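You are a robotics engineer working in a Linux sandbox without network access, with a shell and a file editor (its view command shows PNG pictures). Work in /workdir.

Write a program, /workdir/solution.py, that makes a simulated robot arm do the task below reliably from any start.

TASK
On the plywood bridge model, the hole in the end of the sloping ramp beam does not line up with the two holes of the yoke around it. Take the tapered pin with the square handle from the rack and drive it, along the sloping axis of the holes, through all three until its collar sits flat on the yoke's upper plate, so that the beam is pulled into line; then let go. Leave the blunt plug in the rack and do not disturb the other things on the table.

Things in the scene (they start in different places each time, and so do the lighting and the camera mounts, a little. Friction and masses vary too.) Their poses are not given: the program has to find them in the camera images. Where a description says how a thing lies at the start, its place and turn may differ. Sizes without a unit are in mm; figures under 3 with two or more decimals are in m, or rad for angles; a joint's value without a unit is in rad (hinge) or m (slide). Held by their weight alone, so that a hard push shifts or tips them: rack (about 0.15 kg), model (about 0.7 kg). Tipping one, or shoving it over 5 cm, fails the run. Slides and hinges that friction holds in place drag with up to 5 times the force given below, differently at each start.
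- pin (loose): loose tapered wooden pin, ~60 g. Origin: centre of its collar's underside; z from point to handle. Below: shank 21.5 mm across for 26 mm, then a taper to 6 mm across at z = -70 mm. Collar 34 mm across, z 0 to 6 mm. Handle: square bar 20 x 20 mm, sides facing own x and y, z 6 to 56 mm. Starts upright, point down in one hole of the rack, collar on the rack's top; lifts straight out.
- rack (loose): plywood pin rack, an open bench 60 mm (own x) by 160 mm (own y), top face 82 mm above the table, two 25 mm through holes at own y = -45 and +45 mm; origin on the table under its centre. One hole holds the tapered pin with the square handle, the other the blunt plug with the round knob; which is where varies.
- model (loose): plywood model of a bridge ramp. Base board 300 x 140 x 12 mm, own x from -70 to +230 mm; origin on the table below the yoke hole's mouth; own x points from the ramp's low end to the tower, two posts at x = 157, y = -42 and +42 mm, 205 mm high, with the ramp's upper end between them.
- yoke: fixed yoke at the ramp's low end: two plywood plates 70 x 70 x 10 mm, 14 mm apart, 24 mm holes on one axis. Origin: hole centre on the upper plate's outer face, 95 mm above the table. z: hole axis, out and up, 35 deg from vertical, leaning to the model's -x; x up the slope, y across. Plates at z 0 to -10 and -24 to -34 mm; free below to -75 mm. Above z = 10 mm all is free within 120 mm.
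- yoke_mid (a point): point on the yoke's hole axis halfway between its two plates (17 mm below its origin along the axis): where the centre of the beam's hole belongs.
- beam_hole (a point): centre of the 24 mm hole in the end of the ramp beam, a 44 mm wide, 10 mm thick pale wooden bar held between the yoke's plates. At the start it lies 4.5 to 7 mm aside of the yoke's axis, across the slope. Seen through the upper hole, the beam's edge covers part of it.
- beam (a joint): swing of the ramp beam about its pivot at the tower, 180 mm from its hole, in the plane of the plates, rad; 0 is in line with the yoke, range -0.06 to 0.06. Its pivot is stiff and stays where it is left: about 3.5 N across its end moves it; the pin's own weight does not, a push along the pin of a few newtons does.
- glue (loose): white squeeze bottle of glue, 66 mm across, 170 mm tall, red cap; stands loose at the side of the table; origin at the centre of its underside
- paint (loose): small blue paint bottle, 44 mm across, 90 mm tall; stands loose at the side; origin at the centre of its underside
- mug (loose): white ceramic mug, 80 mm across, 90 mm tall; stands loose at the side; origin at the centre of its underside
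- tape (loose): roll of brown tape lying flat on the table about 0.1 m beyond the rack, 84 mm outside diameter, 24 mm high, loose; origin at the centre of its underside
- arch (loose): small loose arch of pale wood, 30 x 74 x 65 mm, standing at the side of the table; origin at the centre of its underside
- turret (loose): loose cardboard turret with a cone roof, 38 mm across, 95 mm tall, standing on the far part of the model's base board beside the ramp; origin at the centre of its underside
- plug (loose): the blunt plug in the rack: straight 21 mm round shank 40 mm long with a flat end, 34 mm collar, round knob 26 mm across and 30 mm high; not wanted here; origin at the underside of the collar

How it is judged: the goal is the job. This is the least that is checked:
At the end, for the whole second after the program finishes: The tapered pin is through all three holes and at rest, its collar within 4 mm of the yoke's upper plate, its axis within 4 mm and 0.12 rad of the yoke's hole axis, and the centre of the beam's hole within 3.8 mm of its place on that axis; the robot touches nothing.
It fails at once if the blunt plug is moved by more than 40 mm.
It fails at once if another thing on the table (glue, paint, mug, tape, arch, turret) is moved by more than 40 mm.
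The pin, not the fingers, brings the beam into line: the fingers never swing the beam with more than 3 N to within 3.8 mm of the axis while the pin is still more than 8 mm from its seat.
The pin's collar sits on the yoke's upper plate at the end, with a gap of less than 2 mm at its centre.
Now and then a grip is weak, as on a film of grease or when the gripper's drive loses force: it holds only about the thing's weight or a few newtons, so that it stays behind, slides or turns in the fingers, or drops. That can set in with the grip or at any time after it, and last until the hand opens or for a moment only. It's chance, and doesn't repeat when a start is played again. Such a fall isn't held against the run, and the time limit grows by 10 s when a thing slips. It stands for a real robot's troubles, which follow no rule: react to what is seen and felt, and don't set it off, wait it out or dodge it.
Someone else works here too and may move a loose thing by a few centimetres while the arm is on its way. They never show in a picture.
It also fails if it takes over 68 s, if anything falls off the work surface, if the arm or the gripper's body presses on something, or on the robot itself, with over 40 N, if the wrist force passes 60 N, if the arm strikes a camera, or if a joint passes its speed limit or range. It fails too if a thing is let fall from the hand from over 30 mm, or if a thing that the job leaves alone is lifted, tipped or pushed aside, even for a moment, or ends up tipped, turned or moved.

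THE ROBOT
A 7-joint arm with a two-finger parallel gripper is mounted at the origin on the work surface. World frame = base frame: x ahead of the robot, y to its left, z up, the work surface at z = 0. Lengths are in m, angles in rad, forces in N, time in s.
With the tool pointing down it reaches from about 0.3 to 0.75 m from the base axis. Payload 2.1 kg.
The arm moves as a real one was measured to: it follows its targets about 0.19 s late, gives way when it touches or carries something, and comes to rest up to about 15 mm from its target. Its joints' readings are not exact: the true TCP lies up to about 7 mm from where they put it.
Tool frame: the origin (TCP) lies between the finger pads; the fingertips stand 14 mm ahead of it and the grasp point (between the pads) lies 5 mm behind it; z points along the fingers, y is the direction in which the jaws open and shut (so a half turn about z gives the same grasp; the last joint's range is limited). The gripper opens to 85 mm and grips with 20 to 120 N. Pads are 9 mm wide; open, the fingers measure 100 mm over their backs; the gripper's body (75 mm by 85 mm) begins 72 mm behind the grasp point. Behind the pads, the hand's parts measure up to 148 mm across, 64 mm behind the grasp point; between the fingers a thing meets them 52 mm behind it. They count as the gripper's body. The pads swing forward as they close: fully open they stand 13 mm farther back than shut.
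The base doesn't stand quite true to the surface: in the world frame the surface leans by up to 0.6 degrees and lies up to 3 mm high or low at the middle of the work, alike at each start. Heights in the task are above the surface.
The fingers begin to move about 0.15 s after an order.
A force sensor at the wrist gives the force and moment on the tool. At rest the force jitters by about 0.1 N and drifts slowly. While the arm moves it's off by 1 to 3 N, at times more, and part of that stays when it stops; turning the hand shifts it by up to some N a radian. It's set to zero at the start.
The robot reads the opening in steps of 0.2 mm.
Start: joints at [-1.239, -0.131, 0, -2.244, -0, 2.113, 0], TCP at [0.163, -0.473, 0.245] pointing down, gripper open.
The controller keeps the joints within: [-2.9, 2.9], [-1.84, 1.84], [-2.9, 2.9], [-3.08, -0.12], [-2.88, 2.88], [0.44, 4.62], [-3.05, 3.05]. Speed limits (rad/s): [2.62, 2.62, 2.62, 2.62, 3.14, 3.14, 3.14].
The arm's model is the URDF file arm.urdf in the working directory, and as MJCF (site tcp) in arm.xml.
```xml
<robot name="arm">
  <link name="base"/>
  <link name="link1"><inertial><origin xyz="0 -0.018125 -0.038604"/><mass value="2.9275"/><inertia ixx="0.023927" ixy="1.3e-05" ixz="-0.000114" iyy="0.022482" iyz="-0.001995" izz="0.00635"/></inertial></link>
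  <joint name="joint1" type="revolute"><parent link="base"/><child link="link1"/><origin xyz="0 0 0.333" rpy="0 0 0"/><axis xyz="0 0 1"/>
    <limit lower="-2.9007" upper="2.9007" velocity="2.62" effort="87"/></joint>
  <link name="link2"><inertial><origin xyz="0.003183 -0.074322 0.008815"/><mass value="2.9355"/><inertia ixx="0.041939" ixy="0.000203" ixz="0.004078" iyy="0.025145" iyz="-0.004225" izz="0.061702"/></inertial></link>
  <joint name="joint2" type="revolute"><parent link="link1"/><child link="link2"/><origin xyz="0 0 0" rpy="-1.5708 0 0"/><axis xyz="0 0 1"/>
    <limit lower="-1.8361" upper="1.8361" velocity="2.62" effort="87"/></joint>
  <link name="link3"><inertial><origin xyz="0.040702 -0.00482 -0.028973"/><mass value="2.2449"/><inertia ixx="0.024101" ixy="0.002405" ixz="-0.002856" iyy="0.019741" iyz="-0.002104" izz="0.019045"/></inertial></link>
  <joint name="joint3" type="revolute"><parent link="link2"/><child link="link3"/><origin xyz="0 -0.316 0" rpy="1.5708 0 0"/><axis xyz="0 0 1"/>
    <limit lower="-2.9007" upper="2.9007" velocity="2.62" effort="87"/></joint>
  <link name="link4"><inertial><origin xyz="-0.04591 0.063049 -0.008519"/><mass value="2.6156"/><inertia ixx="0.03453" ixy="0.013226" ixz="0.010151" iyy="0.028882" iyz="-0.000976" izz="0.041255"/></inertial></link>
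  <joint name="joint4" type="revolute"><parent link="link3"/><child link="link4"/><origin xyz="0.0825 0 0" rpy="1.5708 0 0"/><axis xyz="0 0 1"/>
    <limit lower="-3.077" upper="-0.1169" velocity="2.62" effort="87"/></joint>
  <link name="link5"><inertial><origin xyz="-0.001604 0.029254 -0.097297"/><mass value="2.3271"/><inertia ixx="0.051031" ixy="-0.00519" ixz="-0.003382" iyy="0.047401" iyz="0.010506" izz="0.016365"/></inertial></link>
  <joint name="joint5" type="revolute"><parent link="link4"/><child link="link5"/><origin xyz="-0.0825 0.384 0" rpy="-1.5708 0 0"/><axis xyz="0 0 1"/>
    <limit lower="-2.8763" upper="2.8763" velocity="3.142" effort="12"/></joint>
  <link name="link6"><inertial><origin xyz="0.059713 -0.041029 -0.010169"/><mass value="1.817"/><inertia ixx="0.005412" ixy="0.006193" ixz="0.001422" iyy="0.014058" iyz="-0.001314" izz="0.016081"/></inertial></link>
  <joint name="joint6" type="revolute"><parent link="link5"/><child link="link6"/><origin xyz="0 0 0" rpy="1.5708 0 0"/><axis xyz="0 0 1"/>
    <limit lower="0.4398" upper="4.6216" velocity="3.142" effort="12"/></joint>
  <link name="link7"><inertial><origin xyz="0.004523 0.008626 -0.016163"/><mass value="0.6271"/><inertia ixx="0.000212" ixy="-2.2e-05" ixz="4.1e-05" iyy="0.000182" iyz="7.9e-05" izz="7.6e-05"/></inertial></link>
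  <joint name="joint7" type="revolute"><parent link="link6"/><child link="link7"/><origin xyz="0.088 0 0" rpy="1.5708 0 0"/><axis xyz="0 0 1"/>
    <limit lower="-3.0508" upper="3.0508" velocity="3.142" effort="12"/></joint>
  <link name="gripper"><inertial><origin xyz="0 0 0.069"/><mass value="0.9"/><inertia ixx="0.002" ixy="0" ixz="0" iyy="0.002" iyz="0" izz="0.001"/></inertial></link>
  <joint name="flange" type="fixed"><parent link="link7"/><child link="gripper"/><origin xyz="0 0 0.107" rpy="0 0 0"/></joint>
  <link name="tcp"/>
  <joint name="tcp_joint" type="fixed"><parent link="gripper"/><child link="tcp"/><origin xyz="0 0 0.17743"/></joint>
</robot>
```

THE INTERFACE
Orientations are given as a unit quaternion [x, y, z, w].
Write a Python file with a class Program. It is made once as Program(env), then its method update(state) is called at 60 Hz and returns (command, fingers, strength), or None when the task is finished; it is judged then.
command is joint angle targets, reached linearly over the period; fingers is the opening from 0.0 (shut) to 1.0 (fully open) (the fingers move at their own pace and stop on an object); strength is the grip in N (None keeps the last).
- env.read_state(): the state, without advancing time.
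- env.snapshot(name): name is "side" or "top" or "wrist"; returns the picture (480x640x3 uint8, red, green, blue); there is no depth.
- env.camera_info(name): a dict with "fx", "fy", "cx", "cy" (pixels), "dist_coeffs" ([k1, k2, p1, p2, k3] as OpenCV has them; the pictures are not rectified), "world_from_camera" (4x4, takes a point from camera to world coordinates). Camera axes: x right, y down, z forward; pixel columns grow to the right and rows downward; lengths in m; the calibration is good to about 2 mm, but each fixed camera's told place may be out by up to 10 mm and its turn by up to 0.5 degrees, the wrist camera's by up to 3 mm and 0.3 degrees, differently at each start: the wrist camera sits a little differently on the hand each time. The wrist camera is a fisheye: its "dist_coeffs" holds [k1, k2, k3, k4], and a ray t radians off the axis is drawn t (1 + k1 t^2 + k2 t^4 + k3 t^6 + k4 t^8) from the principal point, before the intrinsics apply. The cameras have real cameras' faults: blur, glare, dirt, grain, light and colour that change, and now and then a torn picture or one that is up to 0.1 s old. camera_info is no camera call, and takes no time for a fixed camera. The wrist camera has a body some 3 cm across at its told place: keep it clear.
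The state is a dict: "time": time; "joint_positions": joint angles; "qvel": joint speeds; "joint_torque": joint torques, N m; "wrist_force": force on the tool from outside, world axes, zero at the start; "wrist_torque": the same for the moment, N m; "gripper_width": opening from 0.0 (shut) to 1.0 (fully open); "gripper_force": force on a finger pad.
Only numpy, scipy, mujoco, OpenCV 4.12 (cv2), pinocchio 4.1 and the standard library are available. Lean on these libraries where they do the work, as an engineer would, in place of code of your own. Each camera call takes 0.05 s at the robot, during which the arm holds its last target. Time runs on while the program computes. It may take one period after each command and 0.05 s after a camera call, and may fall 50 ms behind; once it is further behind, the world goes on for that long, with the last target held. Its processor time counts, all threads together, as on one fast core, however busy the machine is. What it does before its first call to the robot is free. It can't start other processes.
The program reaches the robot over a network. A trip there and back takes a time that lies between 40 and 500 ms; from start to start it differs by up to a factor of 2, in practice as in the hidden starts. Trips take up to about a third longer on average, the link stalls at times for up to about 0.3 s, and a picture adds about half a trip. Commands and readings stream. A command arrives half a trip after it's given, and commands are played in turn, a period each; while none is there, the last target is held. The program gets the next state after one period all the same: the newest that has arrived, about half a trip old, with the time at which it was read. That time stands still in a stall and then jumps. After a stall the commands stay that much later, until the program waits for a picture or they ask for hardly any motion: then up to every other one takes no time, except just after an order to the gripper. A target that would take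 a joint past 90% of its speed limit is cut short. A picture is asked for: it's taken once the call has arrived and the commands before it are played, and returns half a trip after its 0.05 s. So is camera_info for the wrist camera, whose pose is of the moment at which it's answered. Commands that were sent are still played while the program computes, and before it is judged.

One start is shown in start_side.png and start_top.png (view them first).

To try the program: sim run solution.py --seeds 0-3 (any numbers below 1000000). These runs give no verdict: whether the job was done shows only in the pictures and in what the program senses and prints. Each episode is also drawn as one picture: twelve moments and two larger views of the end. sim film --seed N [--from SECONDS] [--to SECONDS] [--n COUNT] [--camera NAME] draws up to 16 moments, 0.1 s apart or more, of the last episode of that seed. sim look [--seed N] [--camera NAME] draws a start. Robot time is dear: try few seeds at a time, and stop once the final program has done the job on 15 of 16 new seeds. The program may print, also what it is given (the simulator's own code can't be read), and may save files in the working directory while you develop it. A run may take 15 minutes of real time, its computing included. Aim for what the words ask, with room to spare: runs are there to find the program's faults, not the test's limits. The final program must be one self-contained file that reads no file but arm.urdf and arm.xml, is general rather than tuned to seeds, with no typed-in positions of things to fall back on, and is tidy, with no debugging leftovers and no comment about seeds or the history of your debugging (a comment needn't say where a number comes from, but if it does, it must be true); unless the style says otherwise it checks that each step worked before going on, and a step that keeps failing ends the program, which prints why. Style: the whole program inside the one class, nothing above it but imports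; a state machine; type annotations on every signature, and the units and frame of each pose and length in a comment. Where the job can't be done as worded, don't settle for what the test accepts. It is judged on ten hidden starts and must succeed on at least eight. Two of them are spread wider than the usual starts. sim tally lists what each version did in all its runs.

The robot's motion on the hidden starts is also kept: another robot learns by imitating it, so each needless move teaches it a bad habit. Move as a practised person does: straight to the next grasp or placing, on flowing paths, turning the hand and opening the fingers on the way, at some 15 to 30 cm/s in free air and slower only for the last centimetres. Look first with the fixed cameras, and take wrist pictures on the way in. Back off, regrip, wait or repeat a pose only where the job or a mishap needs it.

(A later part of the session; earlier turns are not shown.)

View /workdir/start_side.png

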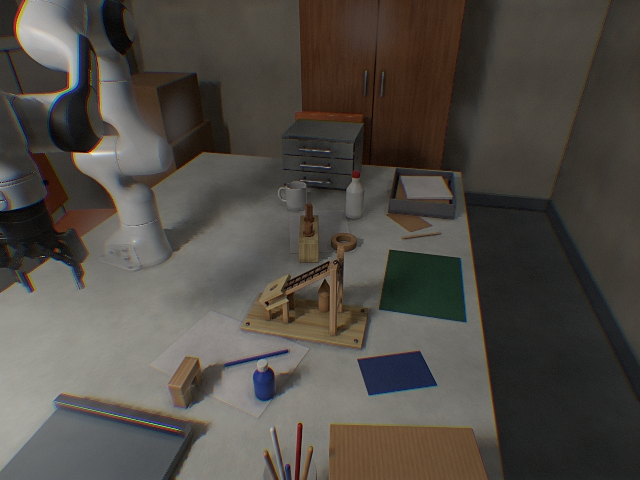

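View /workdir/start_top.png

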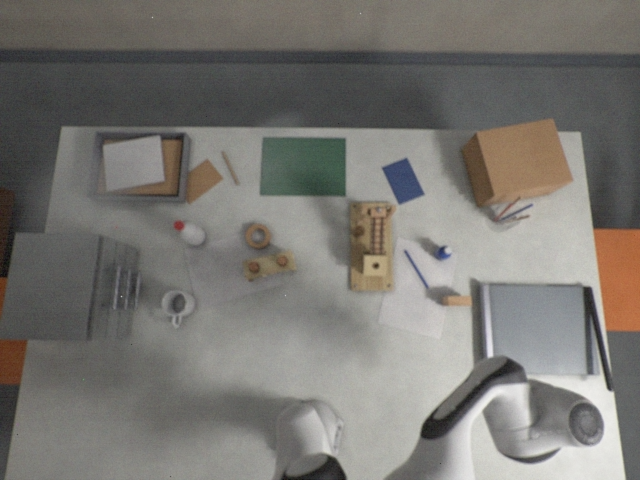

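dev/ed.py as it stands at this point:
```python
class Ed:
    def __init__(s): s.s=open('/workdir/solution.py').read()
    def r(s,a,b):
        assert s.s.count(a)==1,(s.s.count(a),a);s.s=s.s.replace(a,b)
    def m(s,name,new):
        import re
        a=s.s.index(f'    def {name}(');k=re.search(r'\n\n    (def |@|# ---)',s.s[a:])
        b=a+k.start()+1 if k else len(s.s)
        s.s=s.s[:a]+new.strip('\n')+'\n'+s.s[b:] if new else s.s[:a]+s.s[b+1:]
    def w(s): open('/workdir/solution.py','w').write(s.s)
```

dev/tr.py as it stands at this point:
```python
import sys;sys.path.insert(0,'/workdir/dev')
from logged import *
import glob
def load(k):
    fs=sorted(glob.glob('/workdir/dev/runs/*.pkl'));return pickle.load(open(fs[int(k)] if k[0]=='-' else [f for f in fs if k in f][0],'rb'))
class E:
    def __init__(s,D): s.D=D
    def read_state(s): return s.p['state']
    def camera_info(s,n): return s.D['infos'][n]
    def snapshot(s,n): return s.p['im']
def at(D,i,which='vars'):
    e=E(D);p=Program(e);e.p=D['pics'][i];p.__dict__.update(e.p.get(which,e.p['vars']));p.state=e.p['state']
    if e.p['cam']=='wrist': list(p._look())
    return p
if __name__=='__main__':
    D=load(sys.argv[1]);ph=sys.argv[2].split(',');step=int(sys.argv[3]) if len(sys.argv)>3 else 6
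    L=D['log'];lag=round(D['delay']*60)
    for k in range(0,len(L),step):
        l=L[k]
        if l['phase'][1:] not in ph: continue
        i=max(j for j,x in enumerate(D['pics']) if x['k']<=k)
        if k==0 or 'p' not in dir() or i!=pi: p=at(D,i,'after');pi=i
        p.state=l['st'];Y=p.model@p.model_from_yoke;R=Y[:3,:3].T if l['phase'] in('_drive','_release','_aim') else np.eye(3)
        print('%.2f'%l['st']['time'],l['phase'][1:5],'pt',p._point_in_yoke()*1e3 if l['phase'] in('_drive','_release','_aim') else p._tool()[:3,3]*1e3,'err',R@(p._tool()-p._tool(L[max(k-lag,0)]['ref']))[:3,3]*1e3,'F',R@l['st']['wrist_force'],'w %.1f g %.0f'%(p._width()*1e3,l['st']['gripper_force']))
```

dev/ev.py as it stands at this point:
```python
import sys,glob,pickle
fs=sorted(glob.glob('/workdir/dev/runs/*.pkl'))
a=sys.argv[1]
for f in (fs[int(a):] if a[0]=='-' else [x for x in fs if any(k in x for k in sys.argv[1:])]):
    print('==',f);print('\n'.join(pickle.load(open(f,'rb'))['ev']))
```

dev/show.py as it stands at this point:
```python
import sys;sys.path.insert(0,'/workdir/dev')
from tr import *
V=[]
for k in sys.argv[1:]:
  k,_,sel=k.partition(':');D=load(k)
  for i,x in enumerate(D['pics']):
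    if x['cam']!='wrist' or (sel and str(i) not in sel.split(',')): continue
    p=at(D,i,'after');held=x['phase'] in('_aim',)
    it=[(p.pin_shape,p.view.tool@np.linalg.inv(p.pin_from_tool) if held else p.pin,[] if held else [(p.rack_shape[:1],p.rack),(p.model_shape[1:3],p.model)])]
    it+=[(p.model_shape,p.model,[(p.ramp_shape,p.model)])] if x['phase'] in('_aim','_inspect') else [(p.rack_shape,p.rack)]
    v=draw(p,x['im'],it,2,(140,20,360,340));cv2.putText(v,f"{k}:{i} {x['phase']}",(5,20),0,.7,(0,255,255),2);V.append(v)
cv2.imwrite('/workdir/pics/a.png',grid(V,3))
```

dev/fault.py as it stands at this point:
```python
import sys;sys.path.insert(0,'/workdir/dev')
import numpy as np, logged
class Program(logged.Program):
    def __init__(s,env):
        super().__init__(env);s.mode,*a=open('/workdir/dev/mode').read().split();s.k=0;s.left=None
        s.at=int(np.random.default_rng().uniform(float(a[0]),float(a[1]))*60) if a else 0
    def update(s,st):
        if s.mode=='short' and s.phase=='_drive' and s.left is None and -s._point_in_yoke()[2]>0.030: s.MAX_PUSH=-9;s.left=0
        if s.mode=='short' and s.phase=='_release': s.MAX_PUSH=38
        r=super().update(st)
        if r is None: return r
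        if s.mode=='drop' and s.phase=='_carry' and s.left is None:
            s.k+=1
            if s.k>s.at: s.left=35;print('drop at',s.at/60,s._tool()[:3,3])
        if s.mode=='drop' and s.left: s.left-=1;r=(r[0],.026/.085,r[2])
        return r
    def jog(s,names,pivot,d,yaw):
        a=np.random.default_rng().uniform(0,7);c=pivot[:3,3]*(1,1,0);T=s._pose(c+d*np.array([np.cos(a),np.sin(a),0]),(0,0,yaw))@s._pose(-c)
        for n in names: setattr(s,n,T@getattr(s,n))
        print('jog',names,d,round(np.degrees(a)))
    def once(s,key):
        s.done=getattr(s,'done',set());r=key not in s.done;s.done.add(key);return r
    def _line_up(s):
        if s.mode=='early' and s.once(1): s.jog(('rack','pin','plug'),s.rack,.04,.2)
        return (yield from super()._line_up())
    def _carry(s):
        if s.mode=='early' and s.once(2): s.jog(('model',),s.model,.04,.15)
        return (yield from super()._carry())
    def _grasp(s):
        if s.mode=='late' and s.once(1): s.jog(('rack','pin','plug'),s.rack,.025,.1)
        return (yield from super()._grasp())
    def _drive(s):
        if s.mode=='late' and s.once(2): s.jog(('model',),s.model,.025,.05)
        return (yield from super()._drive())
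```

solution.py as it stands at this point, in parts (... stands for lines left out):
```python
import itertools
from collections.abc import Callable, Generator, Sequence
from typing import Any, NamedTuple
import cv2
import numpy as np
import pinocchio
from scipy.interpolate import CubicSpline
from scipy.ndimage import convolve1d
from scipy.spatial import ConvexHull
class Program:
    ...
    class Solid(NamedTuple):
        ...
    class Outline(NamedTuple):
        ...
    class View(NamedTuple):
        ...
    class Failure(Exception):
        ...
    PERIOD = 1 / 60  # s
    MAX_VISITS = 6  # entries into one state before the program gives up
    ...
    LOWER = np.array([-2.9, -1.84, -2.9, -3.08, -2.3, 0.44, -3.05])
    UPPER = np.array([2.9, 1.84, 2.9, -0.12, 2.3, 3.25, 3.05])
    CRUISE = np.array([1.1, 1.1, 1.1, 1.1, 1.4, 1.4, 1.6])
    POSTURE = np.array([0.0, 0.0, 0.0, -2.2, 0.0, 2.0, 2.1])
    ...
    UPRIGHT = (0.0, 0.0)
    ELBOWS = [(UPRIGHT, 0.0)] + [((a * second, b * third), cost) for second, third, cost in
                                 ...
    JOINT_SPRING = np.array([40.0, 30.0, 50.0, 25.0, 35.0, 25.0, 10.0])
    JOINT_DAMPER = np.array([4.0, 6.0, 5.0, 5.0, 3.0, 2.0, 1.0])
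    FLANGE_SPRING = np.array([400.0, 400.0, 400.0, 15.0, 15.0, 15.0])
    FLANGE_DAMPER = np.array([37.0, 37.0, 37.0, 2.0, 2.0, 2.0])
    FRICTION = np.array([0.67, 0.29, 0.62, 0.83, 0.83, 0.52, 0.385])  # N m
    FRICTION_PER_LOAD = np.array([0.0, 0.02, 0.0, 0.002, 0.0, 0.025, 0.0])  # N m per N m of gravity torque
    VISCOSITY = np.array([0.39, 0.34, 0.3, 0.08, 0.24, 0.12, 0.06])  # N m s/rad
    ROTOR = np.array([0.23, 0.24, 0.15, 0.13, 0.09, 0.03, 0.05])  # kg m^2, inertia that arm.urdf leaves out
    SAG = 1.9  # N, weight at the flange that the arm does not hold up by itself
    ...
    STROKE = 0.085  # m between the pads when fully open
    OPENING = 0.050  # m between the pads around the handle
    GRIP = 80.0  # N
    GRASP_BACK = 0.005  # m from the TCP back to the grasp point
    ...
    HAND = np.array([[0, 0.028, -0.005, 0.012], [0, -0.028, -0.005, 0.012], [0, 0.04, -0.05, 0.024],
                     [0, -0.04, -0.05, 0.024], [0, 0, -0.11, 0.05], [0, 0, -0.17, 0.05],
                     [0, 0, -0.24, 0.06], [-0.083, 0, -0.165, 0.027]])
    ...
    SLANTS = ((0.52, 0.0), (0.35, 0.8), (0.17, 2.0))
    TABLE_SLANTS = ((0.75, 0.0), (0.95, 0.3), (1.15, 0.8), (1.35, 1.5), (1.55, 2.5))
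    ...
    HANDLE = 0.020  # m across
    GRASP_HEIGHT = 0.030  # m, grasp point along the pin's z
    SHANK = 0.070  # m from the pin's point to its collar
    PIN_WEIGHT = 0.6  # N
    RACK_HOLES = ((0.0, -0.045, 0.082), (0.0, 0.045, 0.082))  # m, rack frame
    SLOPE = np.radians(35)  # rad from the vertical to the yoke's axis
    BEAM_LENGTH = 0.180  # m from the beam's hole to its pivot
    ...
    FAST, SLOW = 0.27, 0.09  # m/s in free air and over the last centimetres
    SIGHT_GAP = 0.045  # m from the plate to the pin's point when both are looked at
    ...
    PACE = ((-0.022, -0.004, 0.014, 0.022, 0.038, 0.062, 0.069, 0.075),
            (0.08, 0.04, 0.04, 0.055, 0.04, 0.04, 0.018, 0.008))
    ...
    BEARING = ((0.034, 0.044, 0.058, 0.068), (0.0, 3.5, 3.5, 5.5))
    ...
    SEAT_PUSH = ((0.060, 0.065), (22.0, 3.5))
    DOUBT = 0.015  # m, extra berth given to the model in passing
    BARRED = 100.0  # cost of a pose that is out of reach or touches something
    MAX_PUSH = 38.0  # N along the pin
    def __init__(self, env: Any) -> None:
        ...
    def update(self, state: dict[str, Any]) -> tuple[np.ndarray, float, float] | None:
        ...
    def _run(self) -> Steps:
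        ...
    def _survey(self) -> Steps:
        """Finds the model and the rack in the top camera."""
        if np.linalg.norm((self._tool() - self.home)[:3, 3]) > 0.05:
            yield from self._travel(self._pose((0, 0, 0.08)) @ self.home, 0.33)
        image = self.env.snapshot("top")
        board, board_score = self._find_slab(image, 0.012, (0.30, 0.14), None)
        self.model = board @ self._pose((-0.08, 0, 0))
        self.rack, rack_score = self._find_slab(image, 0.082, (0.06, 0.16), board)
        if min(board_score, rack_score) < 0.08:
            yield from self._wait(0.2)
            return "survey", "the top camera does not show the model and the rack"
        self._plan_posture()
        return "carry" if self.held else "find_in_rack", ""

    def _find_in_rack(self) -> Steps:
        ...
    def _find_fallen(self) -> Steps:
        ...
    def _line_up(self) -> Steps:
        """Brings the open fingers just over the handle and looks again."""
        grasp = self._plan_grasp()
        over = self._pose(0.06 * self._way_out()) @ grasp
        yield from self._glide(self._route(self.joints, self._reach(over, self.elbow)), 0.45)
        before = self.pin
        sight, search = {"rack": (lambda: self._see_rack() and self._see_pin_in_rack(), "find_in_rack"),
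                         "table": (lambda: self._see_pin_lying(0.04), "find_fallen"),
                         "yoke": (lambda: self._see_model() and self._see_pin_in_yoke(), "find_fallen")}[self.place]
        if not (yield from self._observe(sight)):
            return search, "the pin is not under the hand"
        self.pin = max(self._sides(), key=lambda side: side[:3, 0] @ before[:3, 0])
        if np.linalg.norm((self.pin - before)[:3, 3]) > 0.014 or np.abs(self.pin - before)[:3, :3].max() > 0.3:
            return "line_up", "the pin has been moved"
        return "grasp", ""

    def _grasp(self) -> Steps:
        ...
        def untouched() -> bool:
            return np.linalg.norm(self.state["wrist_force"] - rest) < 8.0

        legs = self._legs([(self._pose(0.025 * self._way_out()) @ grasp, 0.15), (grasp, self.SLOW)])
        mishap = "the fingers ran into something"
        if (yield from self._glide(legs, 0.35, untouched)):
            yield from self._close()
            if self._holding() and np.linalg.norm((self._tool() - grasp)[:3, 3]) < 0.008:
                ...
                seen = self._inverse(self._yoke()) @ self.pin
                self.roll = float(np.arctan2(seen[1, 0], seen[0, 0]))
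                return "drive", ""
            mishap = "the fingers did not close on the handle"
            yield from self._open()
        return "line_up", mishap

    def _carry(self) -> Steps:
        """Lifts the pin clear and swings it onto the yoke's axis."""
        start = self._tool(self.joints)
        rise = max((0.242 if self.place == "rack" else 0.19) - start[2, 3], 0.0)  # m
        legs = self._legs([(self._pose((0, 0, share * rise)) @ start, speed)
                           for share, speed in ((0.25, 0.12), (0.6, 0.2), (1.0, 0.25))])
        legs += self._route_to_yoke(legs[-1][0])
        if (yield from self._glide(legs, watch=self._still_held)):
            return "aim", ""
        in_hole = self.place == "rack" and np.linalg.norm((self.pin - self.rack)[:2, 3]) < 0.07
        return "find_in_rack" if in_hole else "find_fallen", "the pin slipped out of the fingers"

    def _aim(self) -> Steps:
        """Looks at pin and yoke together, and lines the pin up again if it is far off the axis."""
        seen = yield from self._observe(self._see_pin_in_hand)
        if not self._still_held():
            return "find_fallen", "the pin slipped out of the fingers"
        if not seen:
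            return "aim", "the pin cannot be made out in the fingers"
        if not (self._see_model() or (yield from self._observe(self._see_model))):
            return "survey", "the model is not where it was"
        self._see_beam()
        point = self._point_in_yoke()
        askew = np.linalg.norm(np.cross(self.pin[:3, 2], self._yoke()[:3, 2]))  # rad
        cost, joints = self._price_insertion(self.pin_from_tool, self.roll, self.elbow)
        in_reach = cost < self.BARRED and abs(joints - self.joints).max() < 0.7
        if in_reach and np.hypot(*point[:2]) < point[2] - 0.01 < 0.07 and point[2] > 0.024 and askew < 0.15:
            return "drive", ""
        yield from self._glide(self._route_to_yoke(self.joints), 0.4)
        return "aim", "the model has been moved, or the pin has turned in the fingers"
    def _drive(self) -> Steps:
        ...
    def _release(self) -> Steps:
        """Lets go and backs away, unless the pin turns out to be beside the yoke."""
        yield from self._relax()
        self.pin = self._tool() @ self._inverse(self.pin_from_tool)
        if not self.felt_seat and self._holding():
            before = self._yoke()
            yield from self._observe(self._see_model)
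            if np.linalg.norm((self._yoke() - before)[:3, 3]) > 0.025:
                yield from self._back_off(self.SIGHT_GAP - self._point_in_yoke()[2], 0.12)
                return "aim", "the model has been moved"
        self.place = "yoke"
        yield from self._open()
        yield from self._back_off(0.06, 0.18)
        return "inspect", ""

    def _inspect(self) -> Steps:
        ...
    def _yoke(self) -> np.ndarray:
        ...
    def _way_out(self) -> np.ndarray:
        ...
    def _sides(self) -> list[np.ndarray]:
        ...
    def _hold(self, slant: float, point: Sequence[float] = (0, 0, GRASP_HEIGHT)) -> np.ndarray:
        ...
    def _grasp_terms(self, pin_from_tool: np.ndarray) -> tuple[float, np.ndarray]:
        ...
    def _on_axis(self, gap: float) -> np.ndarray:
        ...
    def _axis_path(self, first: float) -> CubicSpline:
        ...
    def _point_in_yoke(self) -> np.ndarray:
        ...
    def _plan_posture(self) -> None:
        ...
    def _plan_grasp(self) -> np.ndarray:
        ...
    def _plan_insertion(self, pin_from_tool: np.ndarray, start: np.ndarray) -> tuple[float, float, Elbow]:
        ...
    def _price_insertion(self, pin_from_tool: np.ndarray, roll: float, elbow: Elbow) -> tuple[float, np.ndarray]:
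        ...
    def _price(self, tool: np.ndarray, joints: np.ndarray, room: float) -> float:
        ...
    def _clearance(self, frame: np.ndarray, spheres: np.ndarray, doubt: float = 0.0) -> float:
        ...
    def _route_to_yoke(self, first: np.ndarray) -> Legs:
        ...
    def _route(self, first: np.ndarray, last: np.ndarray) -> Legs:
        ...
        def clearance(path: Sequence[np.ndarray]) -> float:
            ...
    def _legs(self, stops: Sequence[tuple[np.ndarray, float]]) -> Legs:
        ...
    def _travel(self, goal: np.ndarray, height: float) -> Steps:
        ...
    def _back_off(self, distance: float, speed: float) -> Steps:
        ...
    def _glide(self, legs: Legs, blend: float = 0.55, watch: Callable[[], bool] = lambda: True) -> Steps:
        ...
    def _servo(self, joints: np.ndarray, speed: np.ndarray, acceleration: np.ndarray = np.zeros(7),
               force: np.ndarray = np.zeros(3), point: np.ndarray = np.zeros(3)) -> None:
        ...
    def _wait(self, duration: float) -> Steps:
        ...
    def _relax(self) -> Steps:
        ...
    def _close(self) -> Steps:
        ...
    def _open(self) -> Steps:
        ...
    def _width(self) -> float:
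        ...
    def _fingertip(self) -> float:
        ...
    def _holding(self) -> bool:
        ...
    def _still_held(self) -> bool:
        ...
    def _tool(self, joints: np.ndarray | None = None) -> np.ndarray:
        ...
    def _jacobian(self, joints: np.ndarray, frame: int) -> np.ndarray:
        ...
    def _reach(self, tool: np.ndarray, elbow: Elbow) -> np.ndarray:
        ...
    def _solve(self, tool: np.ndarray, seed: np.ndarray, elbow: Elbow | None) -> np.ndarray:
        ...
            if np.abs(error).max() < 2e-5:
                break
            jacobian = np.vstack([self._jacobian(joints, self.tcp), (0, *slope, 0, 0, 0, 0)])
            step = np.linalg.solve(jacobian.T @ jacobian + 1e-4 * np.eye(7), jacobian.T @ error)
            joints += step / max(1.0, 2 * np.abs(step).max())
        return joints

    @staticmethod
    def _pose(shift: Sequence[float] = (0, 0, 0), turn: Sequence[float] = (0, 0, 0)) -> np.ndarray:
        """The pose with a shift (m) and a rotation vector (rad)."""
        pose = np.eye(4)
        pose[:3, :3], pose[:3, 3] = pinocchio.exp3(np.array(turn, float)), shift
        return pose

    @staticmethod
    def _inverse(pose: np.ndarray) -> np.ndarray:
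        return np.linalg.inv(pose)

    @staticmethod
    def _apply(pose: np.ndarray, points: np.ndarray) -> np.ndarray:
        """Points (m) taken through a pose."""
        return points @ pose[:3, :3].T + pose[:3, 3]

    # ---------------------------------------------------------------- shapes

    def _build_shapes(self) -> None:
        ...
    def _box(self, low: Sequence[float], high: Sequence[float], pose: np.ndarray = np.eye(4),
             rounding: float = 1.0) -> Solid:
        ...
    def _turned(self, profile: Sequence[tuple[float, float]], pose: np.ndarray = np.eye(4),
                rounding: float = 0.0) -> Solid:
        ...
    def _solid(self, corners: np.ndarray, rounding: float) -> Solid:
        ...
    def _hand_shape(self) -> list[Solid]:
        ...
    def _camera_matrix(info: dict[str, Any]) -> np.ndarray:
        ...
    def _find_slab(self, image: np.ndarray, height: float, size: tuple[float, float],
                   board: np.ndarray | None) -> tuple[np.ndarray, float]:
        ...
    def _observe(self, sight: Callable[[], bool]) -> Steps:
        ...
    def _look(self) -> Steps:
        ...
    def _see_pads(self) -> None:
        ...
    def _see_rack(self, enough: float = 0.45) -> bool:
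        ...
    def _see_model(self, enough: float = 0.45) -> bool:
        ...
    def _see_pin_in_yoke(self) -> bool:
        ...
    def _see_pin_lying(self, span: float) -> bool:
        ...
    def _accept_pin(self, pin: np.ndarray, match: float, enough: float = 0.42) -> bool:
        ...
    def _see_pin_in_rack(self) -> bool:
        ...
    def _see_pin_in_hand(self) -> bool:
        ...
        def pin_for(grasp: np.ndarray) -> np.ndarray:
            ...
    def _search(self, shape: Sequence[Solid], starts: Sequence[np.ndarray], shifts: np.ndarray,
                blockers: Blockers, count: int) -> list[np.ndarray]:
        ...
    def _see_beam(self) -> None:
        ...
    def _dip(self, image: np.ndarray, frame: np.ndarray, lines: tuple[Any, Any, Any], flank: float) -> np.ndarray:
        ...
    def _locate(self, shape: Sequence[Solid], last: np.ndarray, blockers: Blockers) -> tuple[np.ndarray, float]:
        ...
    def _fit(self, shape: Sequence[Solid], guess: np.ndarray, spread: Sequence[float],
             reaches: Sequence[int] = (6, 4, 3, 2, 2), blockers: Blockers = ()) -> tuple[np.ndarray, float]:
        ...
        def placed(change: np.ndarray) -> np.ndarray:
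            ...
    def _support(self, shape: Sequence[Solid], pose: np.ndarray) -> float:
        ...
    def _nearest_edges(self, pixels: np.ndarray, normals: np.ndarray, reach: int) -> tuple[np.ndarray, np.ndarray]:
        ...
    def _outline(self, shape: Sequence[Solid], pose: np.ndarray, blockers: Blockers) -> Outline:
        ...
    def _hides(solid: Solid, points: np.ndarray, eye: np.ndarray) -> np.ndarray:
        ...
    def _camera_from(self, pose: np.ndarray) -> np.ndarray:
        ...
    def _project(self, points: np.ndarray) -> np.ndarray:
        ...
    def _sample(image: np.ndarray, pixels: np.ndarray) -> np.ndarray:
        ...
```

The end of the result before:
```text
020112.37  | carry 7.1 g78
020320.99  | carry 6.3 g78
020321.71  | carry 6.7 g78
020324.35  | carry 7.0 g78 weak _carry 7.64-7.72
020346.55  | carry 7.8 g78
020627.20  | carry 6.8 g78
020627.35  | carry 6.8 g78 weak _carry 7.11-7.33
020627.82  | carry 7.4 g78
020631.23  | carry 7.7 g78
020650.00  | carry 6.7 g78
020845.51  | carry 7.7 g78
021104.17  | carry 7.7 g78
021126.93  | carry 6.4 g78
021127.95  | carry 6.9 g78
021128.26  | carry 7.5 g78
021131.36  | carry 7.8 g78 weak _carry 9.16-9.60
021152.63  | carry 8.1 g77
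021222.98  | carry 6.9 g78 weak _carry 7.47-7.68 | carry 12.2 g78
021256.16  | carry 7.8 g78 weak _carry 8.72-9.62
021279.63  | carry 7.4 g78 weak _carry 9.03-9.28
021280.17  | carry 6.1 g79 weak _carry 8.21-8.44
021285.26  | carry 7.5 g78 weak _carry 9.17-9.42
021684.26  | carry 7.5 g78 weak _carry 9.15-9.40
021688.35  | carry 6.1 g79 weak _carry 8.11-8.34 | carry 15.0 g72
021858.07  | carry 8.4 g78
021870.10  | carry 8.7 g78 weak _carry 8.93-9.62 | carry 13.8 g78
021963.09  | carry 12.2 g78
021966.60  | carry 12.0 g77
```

```bash
cd /workdir && python - <<'E'
import sys;sys.path.insert(0,'dev')
from ed import *
e=Ed()
e.m('_carry','''
    def _carry(self) -> Steps:
        """Lifts the pin clear and swings it onto the yoke's axis.

        If the grip weakens while the pin is still over its hole, the pin is put back."""
        start = self._tool(self.joints)
        rise = max((0.242 if self.place == "rack" else 0.19) - start[2, 3], 0.0)  # m

        def sound() -> bool:
            over_hole = self.place == "rack" and rise > 0 and self._apart(self._tool(self.joints), start, 2) < 0.004
            return self._still_held() and not (over_hole and self.state["gripper_force"] < 0.3 * self.GRIP)

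        legs = self._legs([(self._pose((0, 0, share * rise)) @ start, speed)
                           for share, speed in ((0.25, 0.12), (0.6, 0.2), (1.0, 0.25))])
        if (yield from self._glide(legs + self._route_to_yoke(legs[-1][0]), watch=sound)):
            return "aim", ""
        if self.held:
            heights = np.linspace(self._tool(self.joints)[2, 3] - start[2, 3], 0.006, 4)[1:]  # m
            yield from self._glide(self._legs([(self._pose((0, 0, z)) @ start, 0.15) for z in heights]), 0.35)
            yield from self._open()
            self.pin = start @ self._inverse(self.pin_from_tool)
            return "line_up", "the grip is weak"
        in_hole = self.place == "rack" and self._apart(self.pin, self.rack, 2) < 0.07
        return "find_in_rack" if in_hole else "find_fallen", "the pin slipped out of the fingers"
''')
e.r('''    @staticmethod
    def _apply(''','''    @staticmethod
    def _apart(one: np.ndarray, other: np.ndarray, axes: int = 3) -> float:
        """Distance (m) between the origins of two poses; with axes = 2, as seen from above."""
        return float(np.linalg.norm((one - other)[:axes, 3]))

    @staticmethod
    def _apply(''')
e.r("np.linalg.norm((self._tool() - self.home)[:3, 3])","self._apart(self._tool(), self.home)")
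e.r("np.linalg.norm((self.pin - before)[:3, 3])","self._apart(self.pin, before)")
e.r("np.linalg.norm((self._tool() - grasp)[:3, 3])","self._apart(self._tool(), grasp)")
e.r("np.linalg.norm((self._yoke() - before)[:3, 3])","self._apart(self._yoke(), before)")
e.w()
E
python - <<'E'
s=open('/workdir/dev/fault.py').read()
s=s.replace("        r=super().update(st)\n","""        if s.mode=='weak' and s.phase=='_carry' and s.left is None:
            s.k+=1
            if s.k>s.at: s.left=20;print('weak at',s.at/60,s._tool(s.joints)[:3,3])
        if s.mode=='weak' and s.left: s.left-=1;st=dict(st,gripper_force=9.)
        r=super().update(st)
""")
open('/workdir/dev/fault.py','w').write(s)
E
echo "weak 0.78 0.85" > dev/mode; sim run dev/fault.py --seeds 23;  python dev/tr.py -1 carry 6 | head -30; echo short > dev/mode; sim run dev/fault.py --seeds 12; python dev/ev.py -1 | tail -25
```

```text
seed 23: ran (21.29 s, 1.15 s of it while the program computed)
  peaks (forces smoothed over 0.04 s; joint_speed as a share of its limit): {'wrist_N': 9.13, 'joint_speed': 0.5}
  printed:
    weak at 0.7833333333333333 [ 0.5 -0.2  0.2]
    8.7 s: the grip is weak
    The pin is seated.
    log 022060.53 delay 0.25
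seed 23 drawn, picture: /workdir/pics/film_50_23.png
1 run
6.14 carr pt [ 464.8 -162.8  114.8] err [ 0.1 -0.8  1.8] F [-0.9  0.2 -0.1] w 17.4 g 78
6.25 carr pt [ 464.8 -162.8  114.8] err [ 0.1 -0.8  1.8] F [-1.  -0.1  0.1] w 17.4 g 78
6.36 carr pt [ 464.8 -162.8  114.8] err [ 0.1 -0.8  1.8] F [-0.7  0.1  0.1] w 17.4 g 78
6.46 carr pt [ 464.8 -162.8  114.9] err [ 0.1 -0.8  1.5] F [-0.7 -0.1 -0.5] w 17.4 g 78
6.55 carr pt [ 465.1 -162.9  115.8] err [ 0.3 -0.9  0.1] F [-1.2 -0.1 -1.4] w 17.4 g 78
6.66 carr pt [ 465.6 -162.8  121.2] err [ 0.7 -0.7 -0.9] F [-1.4  0.6 -1.1] w 17.4 g 78
6.75 carr pt [ 466.2 -162.8  130.2] err [ 1.  -0.8 -2.6] F [-0.9  0.3 -1.6] w 17.4 g 78
6.86 carr pt [ 466.6 -163.   144.8] err [ 1.3 -0.9 -2.1] F [-1.1  1.  -1.6] w 17.4 g 78
6.96 carr pt [ 467.6 -163.4  162. ] err [ 2.  -1.3 -2.2] F [-0.4 -0.1 -1. ] w 17.4 g 9
7.06 carr pt [ 468.4 -163.6  182.4] err [ 2.6 -1.5 -2.2] F [-0.1  0.6 -1.4] w 17.4 g 9
7.06 carr pt [ 468.4 -163.6  182.4] err [  2.6  -2.  -23.3] F [-0.1  0.6 -1.4] w 17.4 g 9
7.06 carr pt [ 468.4 -163.6  182.4] err [  3.   -2.5 -34.4] F [-0.1  0.6 -1.4] w 17.4 g 78
7.36 carr pt [ 467.6 -162.2  231.1] err [ 2.3 -1.2 13.3] F [-0.8  0.3  0.5] w 17.4 g 78
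7.46 carr pt [ 466.9 -161.9  232.4] err [ 1.5 -0.8 16. ] F [-0.9  0.3 -1.1] w 17.4 g 78
7.56 carr pt [ 466.3 -161.6  230.4] err [ 0.8 -0.2 22.2] F [-0.7  0.2 -0.7] w 17.4 g 78
7.66 carr pt [ 464.9 -161.4  224.1] err [-0.3  0.4 30.1] F [0.1 0.6 0. ] w 17.4 g 78
7.76 carr pt [ 464.7 -162.1  211.5] err [-0.4 -0.1 32.4] F [-0.9  0.5 -0.6] w 17.4 g 78
7.85 carr pt [ 464.5 -162.5  196. ] err [-0.5 -0.4 31.9] F [-1.7 -0.1 -1.8] w 17.4 g 78
7.96 carr pt [ 464.5 -162.6  178.8] err [-0.5 -0.6 29.7] F [-0.7  0.4 -1.7] w 17.4 g 78
8.05 carr pt [ 464.7 -162.6  165.6] err [-0.3 -0.6 31.4] F [ 0.1  0.5 -1.8] w 17.4 g 78
8.16 carr pt [ 464.8 -162.6  150.4] err [ 0.  -0.6 27.6] F [-0.2 -0.3 -0.7] w 17.4 g 78
8.25 carr pt [ 464.9 -162.6  137.4] err [ 0.3 -0.6 18.2] F [-0.6  0.8 -0.7] w 17.4 g 78
8.36 carr pt [ 464.6 -162.6  124.7] err [-0.1 -0.6  5.6] F [-0.7  0.4 -2.2] w 17.4 g 78
8.46 carr pt [ 464.  -162.6  120.5] err [-0.6 -0.5  1.5] F [-1.   0.1 -1.4] w 17.4 g 78
8.56 carr pt [ 464.  -162.5  120.4] err [-0.6 -0.5  1.4] F [-0.8  0.2 -1. ] w 17.4 g 78
8.66 carr pt [ 464.  -162.5  120.4] err [-0.6 -0.5  1.4] F [-0.6  0.6 -0.5] w 19.9 g 8
11.53 carr pt [ 464.2 -162.6  114.7] err [ 0.  -0.7  1.6] F [-0.5  0.   0.1] w 17.4 g 78
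11.63 carr pt [ 464.2 -162.6  114.7] err [ 0.  -0.7  1.6] F [-0.8  0.1 -0.1] w 17.4 g 78
11.73 carr pt [ 464.2 -162.6  114.7] err [ 0.  -0.7  1.6] F [-0.6  0.3 -0.3] w 17.4 g 78
11.83 carr pt [ 464.2 -162.6  114.7] err [ 0.  -0.7  1.6] F [-0.5  0.4 -0.1] w 17.4 g 78
seed 12: ran (22.98 s, 1.34 s of it while the program computed)
  peaks (forces smoothed over 0.04 s; joint_speed as a share of its limit): {'wrist_N': 27.72, 'joint_speed': 0.61}
  printed:
    12.3 s: the pin stopped short of its seat
    14.5 s: the pin needs another push, its collar seems 25 mm off the plate
    The pin is seated.
    log 022088.40 delay 0.29
seed 12 drawn, picture: /workdir/pics/film_51_12.png
1 run
    _see_beam None [] -5.0 point [ 2.5  0.8 36.6]
    -> ('drive', '') err [ 2.2  0.6 -1.3] w 17.6
10.53 _drive
    -> ('release', 'the pin stopped short of its seat') err [-7.1  0.1  9.8] w 17.6
12.29 _release
    _see_model True [0.81, 0.81] [ 472.4 -158.6   13.3][ -0.3  -0.8 -10.6]
    -> ('inspect', '') err [  7.4  -3.9 -10.1] w 50.1
14.15 _inspect
    _see_model True [0.81, 0.81] [ 471.5 -160.7    7.9][ -0.8  -0.3 -10.3]
    _see_pin_in_yoke True [0.3, 0.68, 0.63, 0.54, 0.38] [-6.8  1.7 24.9][  14.6  -11.  -152.6]
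    -> ('line_up', 'the pin needs another push, its collar seems 25 mm off the plate') err [ 2.9 -1.7 -2.2] w 50.1
14.53 _line_up
    _see_model True [0.86, 0.66] [ 464.5 -166.     3.7][ -1.2  -0.3 -10.5]
    _see_pin_in_yoke True [0.23, 0.77, 0.76, 0.46, 0.49] [-6.3  1.5 25.3][-17.3  -0.9 115.4]
    -> ('grasp', '') err [ 0.2 -0.6 -1.5] w 50.1
16.48 _grasp
    -> ('drive', '') err [-1.7  0.6  1.6] w 17.6
18.18 _drive
    -> ('release', '') err [-2.3 -2.5  5.4] w 17.6
19.43 _release
    -> ('inspect', '') err [ 4.1 -3.4 -7.8] w 50.1
21.08 _inspect
    _see_model True [0.78, 0.78] [ 468.3 -169.4    5.3][-1.2 -0.2 -9.7]
    _see_pin_in_yoke True [0.8] [-0.8 -0.3 -0.9][  0.3  -0.5 114.9]
    -> ('done', '') err [ 1.9 -1.9 -1. ] w 50.1
```

```bash
cd /workdir && cat > dev/marg.py <<'E'
from tr import *
import collections
R=collections.defaultdict(list)
for f in sorted(glob.glob('/workdir/dev/runs/*.pkl'))[int(sys.argv[1]):]:
    D=pickle.load(open(f,'rb'))
    for i,x in enumerate(D['pics']):
        if x['cam']!='wrist' or 'place' not in x['vars'] or x['vars']['place']=='table': continue
        p=at(D,i);o=p._accept_pin
        def acc(pin,match,e=.42):
            core=p._project(p._apply(p._camera_from(pin),np.outer(np.linspace(.01,.05,9),(0,0,1))))
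            R[x['phase']+p.place].append((match,np.median(p._sample(p.view.redness,core[None])),f[-13:-4],i));return o(pin,match,e)
        p._accept_pin=acc
        if x['phase']=='_aim': p.pin=p.view.tool@np.linalg.inv(p.pin_from_tool);p._see_pin_in_hand()
        elif p.place=='yoke': p._see_model();p._see_pin_in_yoke()
        else: p._see_rack();p._see_pin_in_rack()
for k,v in R.items():
    print(k,len(v),'match',[(round(a[0],2),*a[2:]) for a in sorted(v)[:3]],'red',[(round(float(a[1]),2),*a[2:]) for a in sorted(v,key=lambda a:a[1])[:3]],'med %.2f %.2f'%tuple(np.median([a[:2] for a in v],axis=0)))
E
OMP_NUM_THREADS=1 python dev/marg.py 5
```

```text
_find_in_rackrack 27 match [(0.57, '020627.20', 1), (0.71, '021963.09', 1), (0.72, '021222.98', 3)] red [(0.4, '021152.63', 1), (0.53, '021285.26', 1), (0.56, '020650.00', 1)] med 0.86 0.68
_line_uprack 34 match [(0.63, '021966.60', 3), (0.64, '021104.17', 2), (0.65, '021966.60', 4)] red [(0.35, '021870.10', 2), (0.39, '021279.63', 2), (0.39, '021684.26', 2)] med 0.80 0.67
_aimrack 30 match [(0.43, '021131.36', 3), (0.56, '021966.60', 6), (0.57, '021966.60', 5)] red [(0.6, '021126.93', 3), (0.61, '020627.35', 3), (0.63, '020627.20', 3)] med 0.81 0.83
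_inspectyoke 22 match [(0.56, '020650.00', 4), (0.6, '021858.07', 6), (0.62, '020627.82', 4)] red [(0.48, '021152.63', 4), (0.56, '020627.20', 4), (0.6, '020627.35', 4)] med 0.72 0.77
_line_upyoke 2 match [(0.75, '021256.16', 5), (0.77, '022088.40', 6)] red [(0.78, '021256.16', 5), (0.78, '022088.40', 6)] med 0.76 0.78
_releaserack 1 match [(0.32, '022088.40', 4)] red [(0.34, '022088.40', 4)] med 0.32 0.34
```

```bash
cd /workdir && python dev/show.py 021131.36:3 021966.60:5,6 020650.00:4 020627.20:1 021858.07:6; python dev/ev.py 021131.36 | grep hand
```

View /workdir/pics/a.png

```text
    _see_pin_in_hand True [0.93, 0.93, 0.92, 0.9, 0.54] 29.7 [-0.6  0.  31.7]
```

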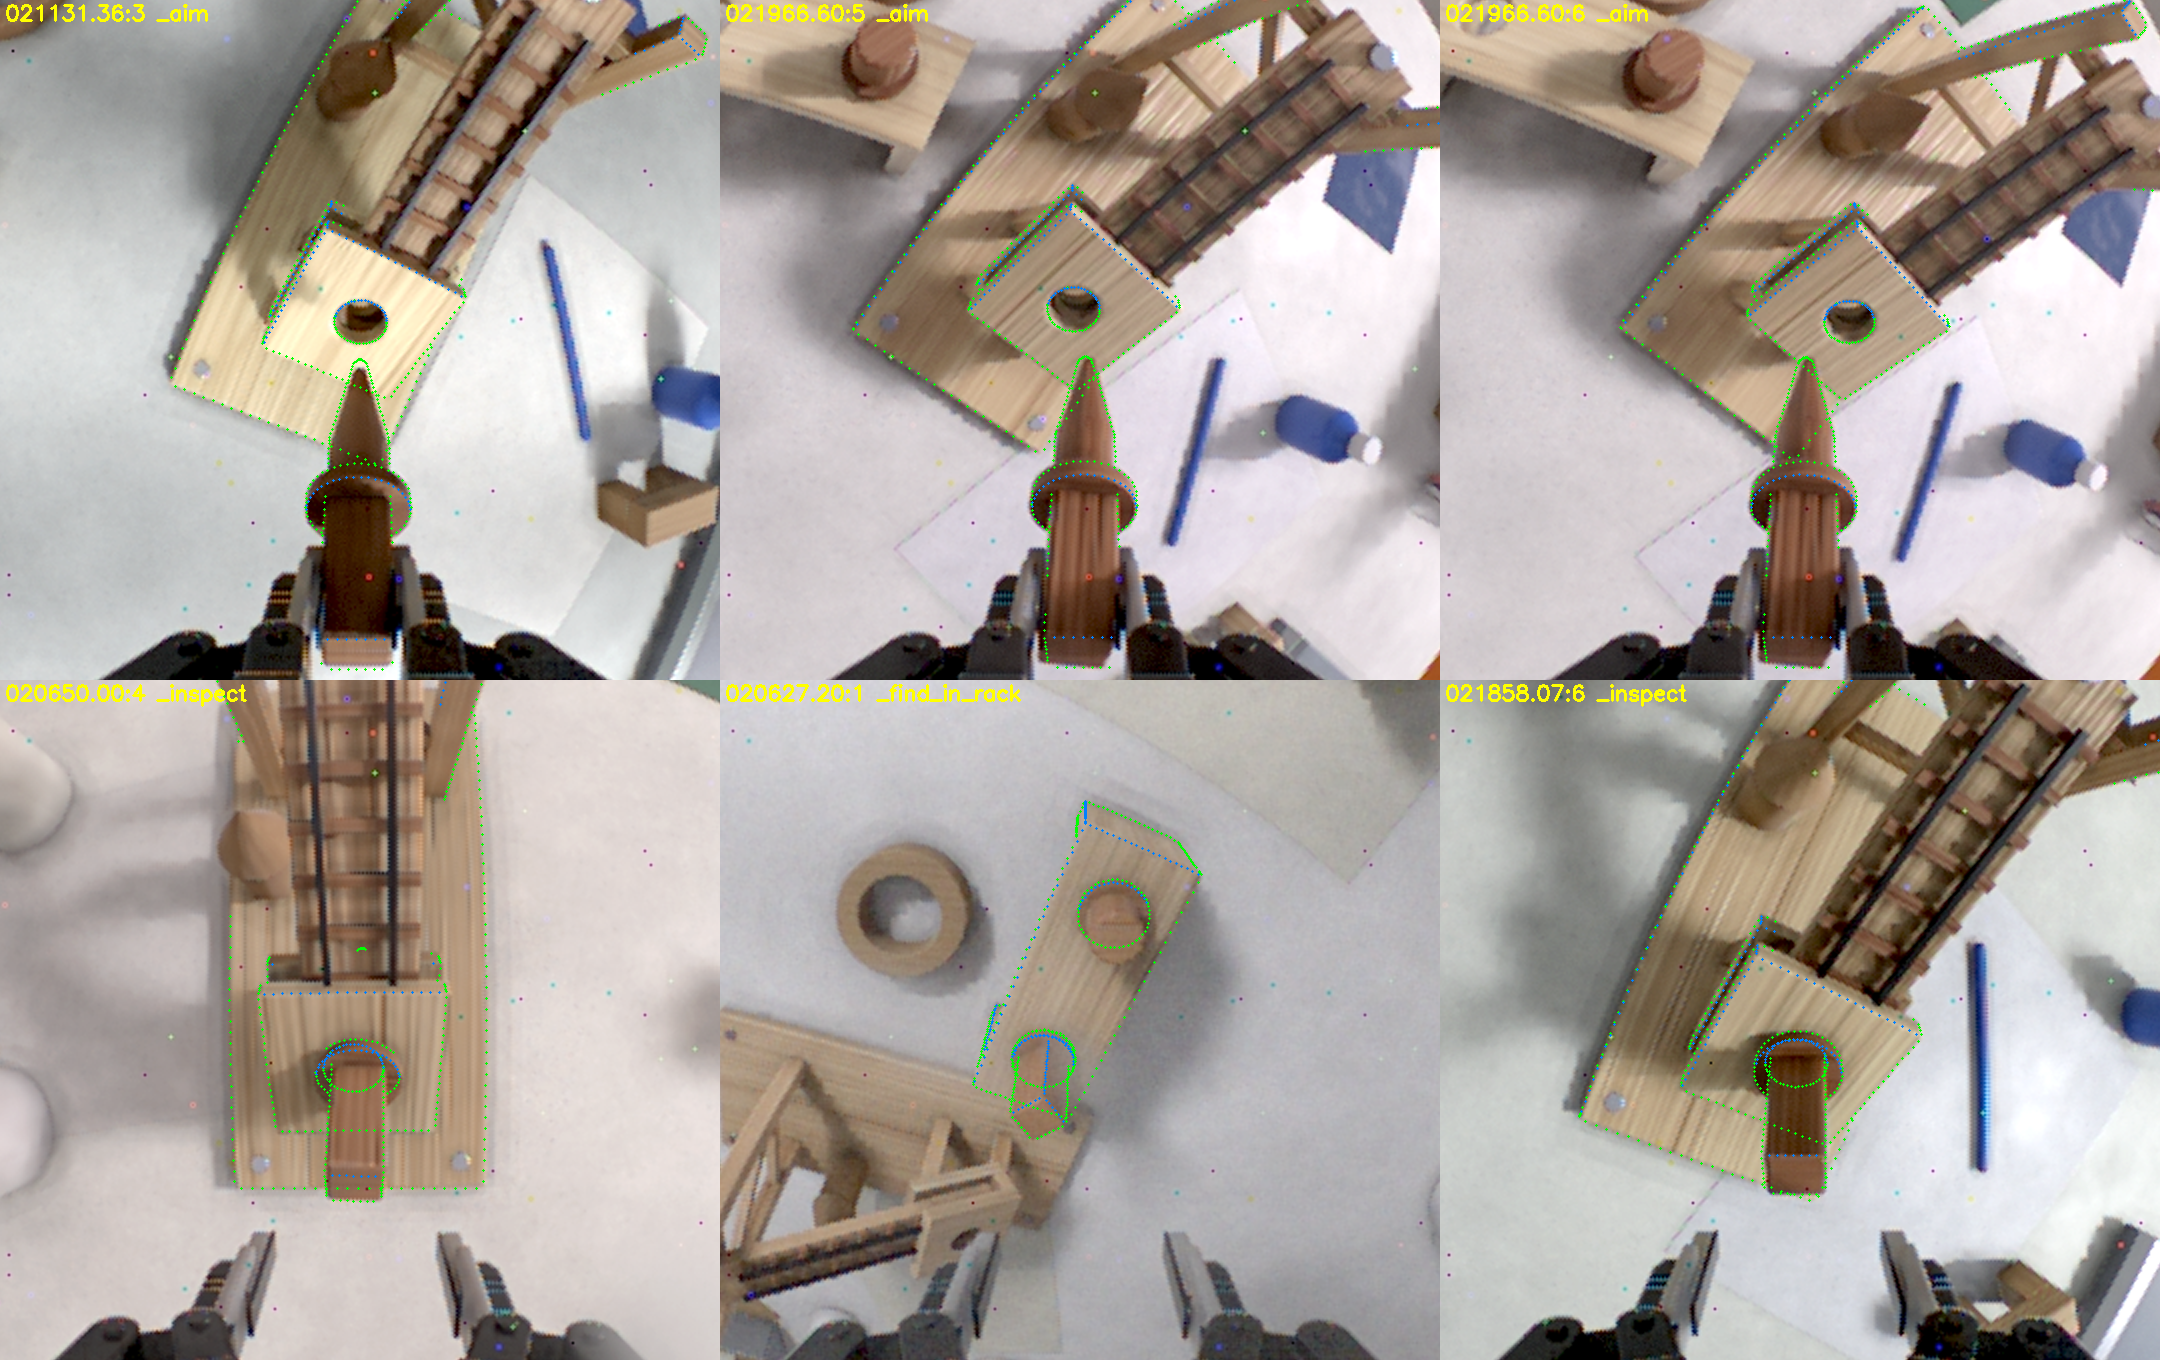

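```bash
cd /workdir && python - <<'E'
import sys;sys.path.insert(0,'dev')
from ed import *
e=Ed()
e.m('_see_pin_in_hand','''
    def _see_pin_in_hand(self) -> bool:
        """Measures the grasp. The camera lies in the plane in which the pin can turn and sees small
        turns badly, so the known slant stands unless another one fits clearly better."""
        def pin_for(pin_from_tool: np.ndarray) -> np.ndarray:
            return self.view.tool @ self._inverse(pin_from_tool)

        known = pin_for(self.pin_from_tool)  # world_from_pin
        unturned = (0.0006, 0.001, 0.003, 0.004, 0.002, 0.004)  # m and rad, pin frame
        pin, match = self._fit(self.pin_shape, known, unturned, (8, 6, 4, 3, 2))
        if match < 0.8:
            x, z = np.linspace(-0.018, 0.012, 16), np.linspace(-0.032, 0.008, 21)  # m, pin frame
            starts = [pin_for(self._hold(slant)) for slant in np.radians(np.arange(-20, 100, 5))]
            guesses = [known, *self._search(self.pin_shape, starts, np.stack(np.meshgrid(x, [0], z), -1), (), 3)]
            slipped, better = max((self._fit(self.pin_shape, guess, (0.005, 0.001, 0.005, 0.004, 0.08, 0.004))
                                   for guess in guesses), key=lambda fit: fit[1])
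            change = self._inverse(known) @ slipped  # known pin frame
            if abs(change[0, 2]) < 0.07:
                shifted, good = self._fit(self.pin_shape, known @ self._pose(change[:3, 3]), unturned)
                if good > better - 0.25:
                    slipped, better = shifted, good
            if better > match + 0.12:
                pin, match = slipped, better
        if not self._accept_pin(pin, match):
            return False
        self.pin_from_tool = self._inverse(pin) @ self.view.tool
        return True
''')
e.w()
E
cat > dev/hand.py <<'E'
from tr import *
for f in sorted(glob.glob('/workdir/dev/runs/*.pkl'))[int(sys.argv[1]):]:
    D=pickle.load(open(f,'rb'))
    for i,x in enumerate(D['pics']):
        if x['phase']!='_aim' or 'place' not in x['vars']: continue
        p=at(D,i);b=p._grasp_terms(p.pin_from_tool);p._see_pin_in_hand();print(f[-13:-4],i,'%.1f'%np.degrees(b[0]),b[1]*1e3,p.ev[-1])
E
OMP_NUM_THREADS=1 python dev/hand.py 1
```

```text
020627.20 3 20.1 [ 0.3  0.  31.3]     _see_pin_in_hand True [0.61, 0.53, 0.39, 0.3, 0.61] 20.0 [-0.1 -0.  30.9]
020627.35 3 29.7 [-0.7  0.  30.9]     _see_pin_in_hand True [0.81] 29.7 [-0.9 -0.  33.5]
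020627.82 3 19.9 [ 0.3  0.  30.8]     _see_pin_in_hand True [0.62, 0.59, 0.56, 0.3, 0.61] 19.9 [ 0.6  0.  31.6]
020631.23 3 29.5 [-0.9  0.  30.6]     _see_pin_in_hand True [0.86] 29.4 [-1.3 -0.  31. ]
020631.23 4 29.4 [-1.1 -0.  30.7]     _see_pin_in_hand True [0.81] 29.4 [-1.5  0.  31. ]
020631.23 5 29.3 [-1.3 -0.  30.7]     _see_pin_in_hand True [0.86] 29.3 [-1.7  0.  31.2]
020631.23 6 29.3 [-1.4 -0.  30.8]     _see_pin_in_hand True [0.9] 29.2 [-1.8  0.  31.4]
020631.23 7 29.2 [-1.5  0.  30.9]     _see_pin_in_hand True [0.91] 29.2 [-1.6  0.  31.5]
020631.23 8 29.2 [-1.5 -0.  31.1]     _see_pin_in_hand True [0.9] 29.2 [-1.4  0.  31.4]
020650.00 3 29.6 [-0.8  0.  31. ]     _see_pin_in_hand True [0.8, 0.77, 0.81, 0.49, 0.79] 29.6 [-3.9 -0.  31.2]
020845.51 3 29.6 [-0.2  0.  31. ]     _see_pin_in_hand True [0.85, 0.51, 0.78, 0.49, 0.79] 29.6 [-0.6 -0.  30.6]
020845.51 4 29.6 [-0.6 -0.  30.6]     _see_pin_in_hand True [0.75, 0.48, 0.46, 0.74, 0.74] 29.6 [-0.5  0.  31.8]
020845.51 5 29.6 [-0.5  0.  31.8]     _see_pin_in_hand True [0.74, 0.51, 0.47, 0.68, 0.73] 29.6 [-0.4  0.  31.7]
021104.17 3 29.7 [-0.1  0.  31.5]     _see_pin_in_hand True [0.87] 29.6 [-0.8 -0.  32. ]
021126.93 3 29.7 [-1.2  0.  30.8]     _see_pin_in_hand True [0.82, 0.69, 0.46, 0.46, 0.79] 29.6 [-4.1  0.  31.9]
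021127.95 3 29.7 [-0.9  0.  31.4]     _see_pin_in_hand True [0.85] 29.7 [-1.5 -0.  30.1]
021128.26 3 29.7 [-0.2  0.  31.2]     _see_pin_in_hand True [0.82, 0.85, 0.84, 0.67, 0.83] 29.6 [-0.7 -0.  31.9]
021131.36 3 29.7 [-0.1  0.  31.4]     _see_pin_in_hand True [0.93, 0.93, 0.92, 0.9, 0.5] 26.4 [-1.1  0.  33.2]
021152.63 3 29.9 [ 1.7  0.  32. ]     _see_pin_in_hand True [0.77, 0.76, 0.74, 0.37, 0.79] 29.8 [ 1.3 -0.  32.3]
021222.98 5 29.7 [-1.4  0.  31.4]     _see_pin_in_hand True [0.8, 0.79, 0.62, 0.8, 0.73] 29.6 [-3.6  0.  31.8]
021256.16 3 29.7 [-0.   0.  31.2]     _see_pin_in_hand True [0.95, 0.95, 0.95, 0.9, 0.65] 27.1 [-1.   0.  33.3]
021688.35 5 43.3 [-9.7  0.  35.8]     _see_pin_in_hand True [0.62, 0.58, 0.53, 0.61, 0.59] 43.3 [-9.9 -0.  36.4]
021858.07 4 29.7 [ 0.3  0.  31. ]     _see_pin_in_hand True [0.82] 29.6 [-0.2  0.  31.7]
021858.07 5 29.6 [-0.2  0.  31.7]     _see_pin_in_hand True [0.8] 29.6 [-0.7  0.  32.1]
021870.10 6 29.7 [ 0.2  0.  31.5]     _see_pin_in_hand True [0.73, 0.71, 0.77, 0.75, 0.77] 29.7 [ 0.3  0.  30.6]
021963.09 5 29.7 [-1.   0.  31.3]     _see_pin_in_hand True [0.88, 0.84, 0.49, 0.51, 0.85] 29.7 [-4.9 -0.  32.5]
021963.09 6 29.7 [-5.  -0.  32.6]     _see_pin_in_hand True [0.91] 29.7 [-5.1 -0.  32.7]
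021966.60 5 29.8 [ 0.7  0.  32.4]     _see_pin_in_hand True [0.6, 0.5, 0.49, 0.56, 0.61] 29.8 [ 0.4 -0.  31.9]
021966.60 6 29.8 [ 0.4 -0.  31.9]     _see_pin_in_hand True [0.62, 0.39, 0.46, 0.3, 0.64] 29.8 [ 0.1 -0.  32. ]
022060.53 4 29.7 [-0.7  0.  31.7]     _see_pin_in_hand True [0.87, 0.88, 0.86, 0.48, 0.86] 29.7 [-3.3 -0.  32.3]
022088.40 3 29.7 [-0.   0.  31.3]     _see_pin_in_hand True [0.94] 29.7 [-0.5  0.  31.5]
```

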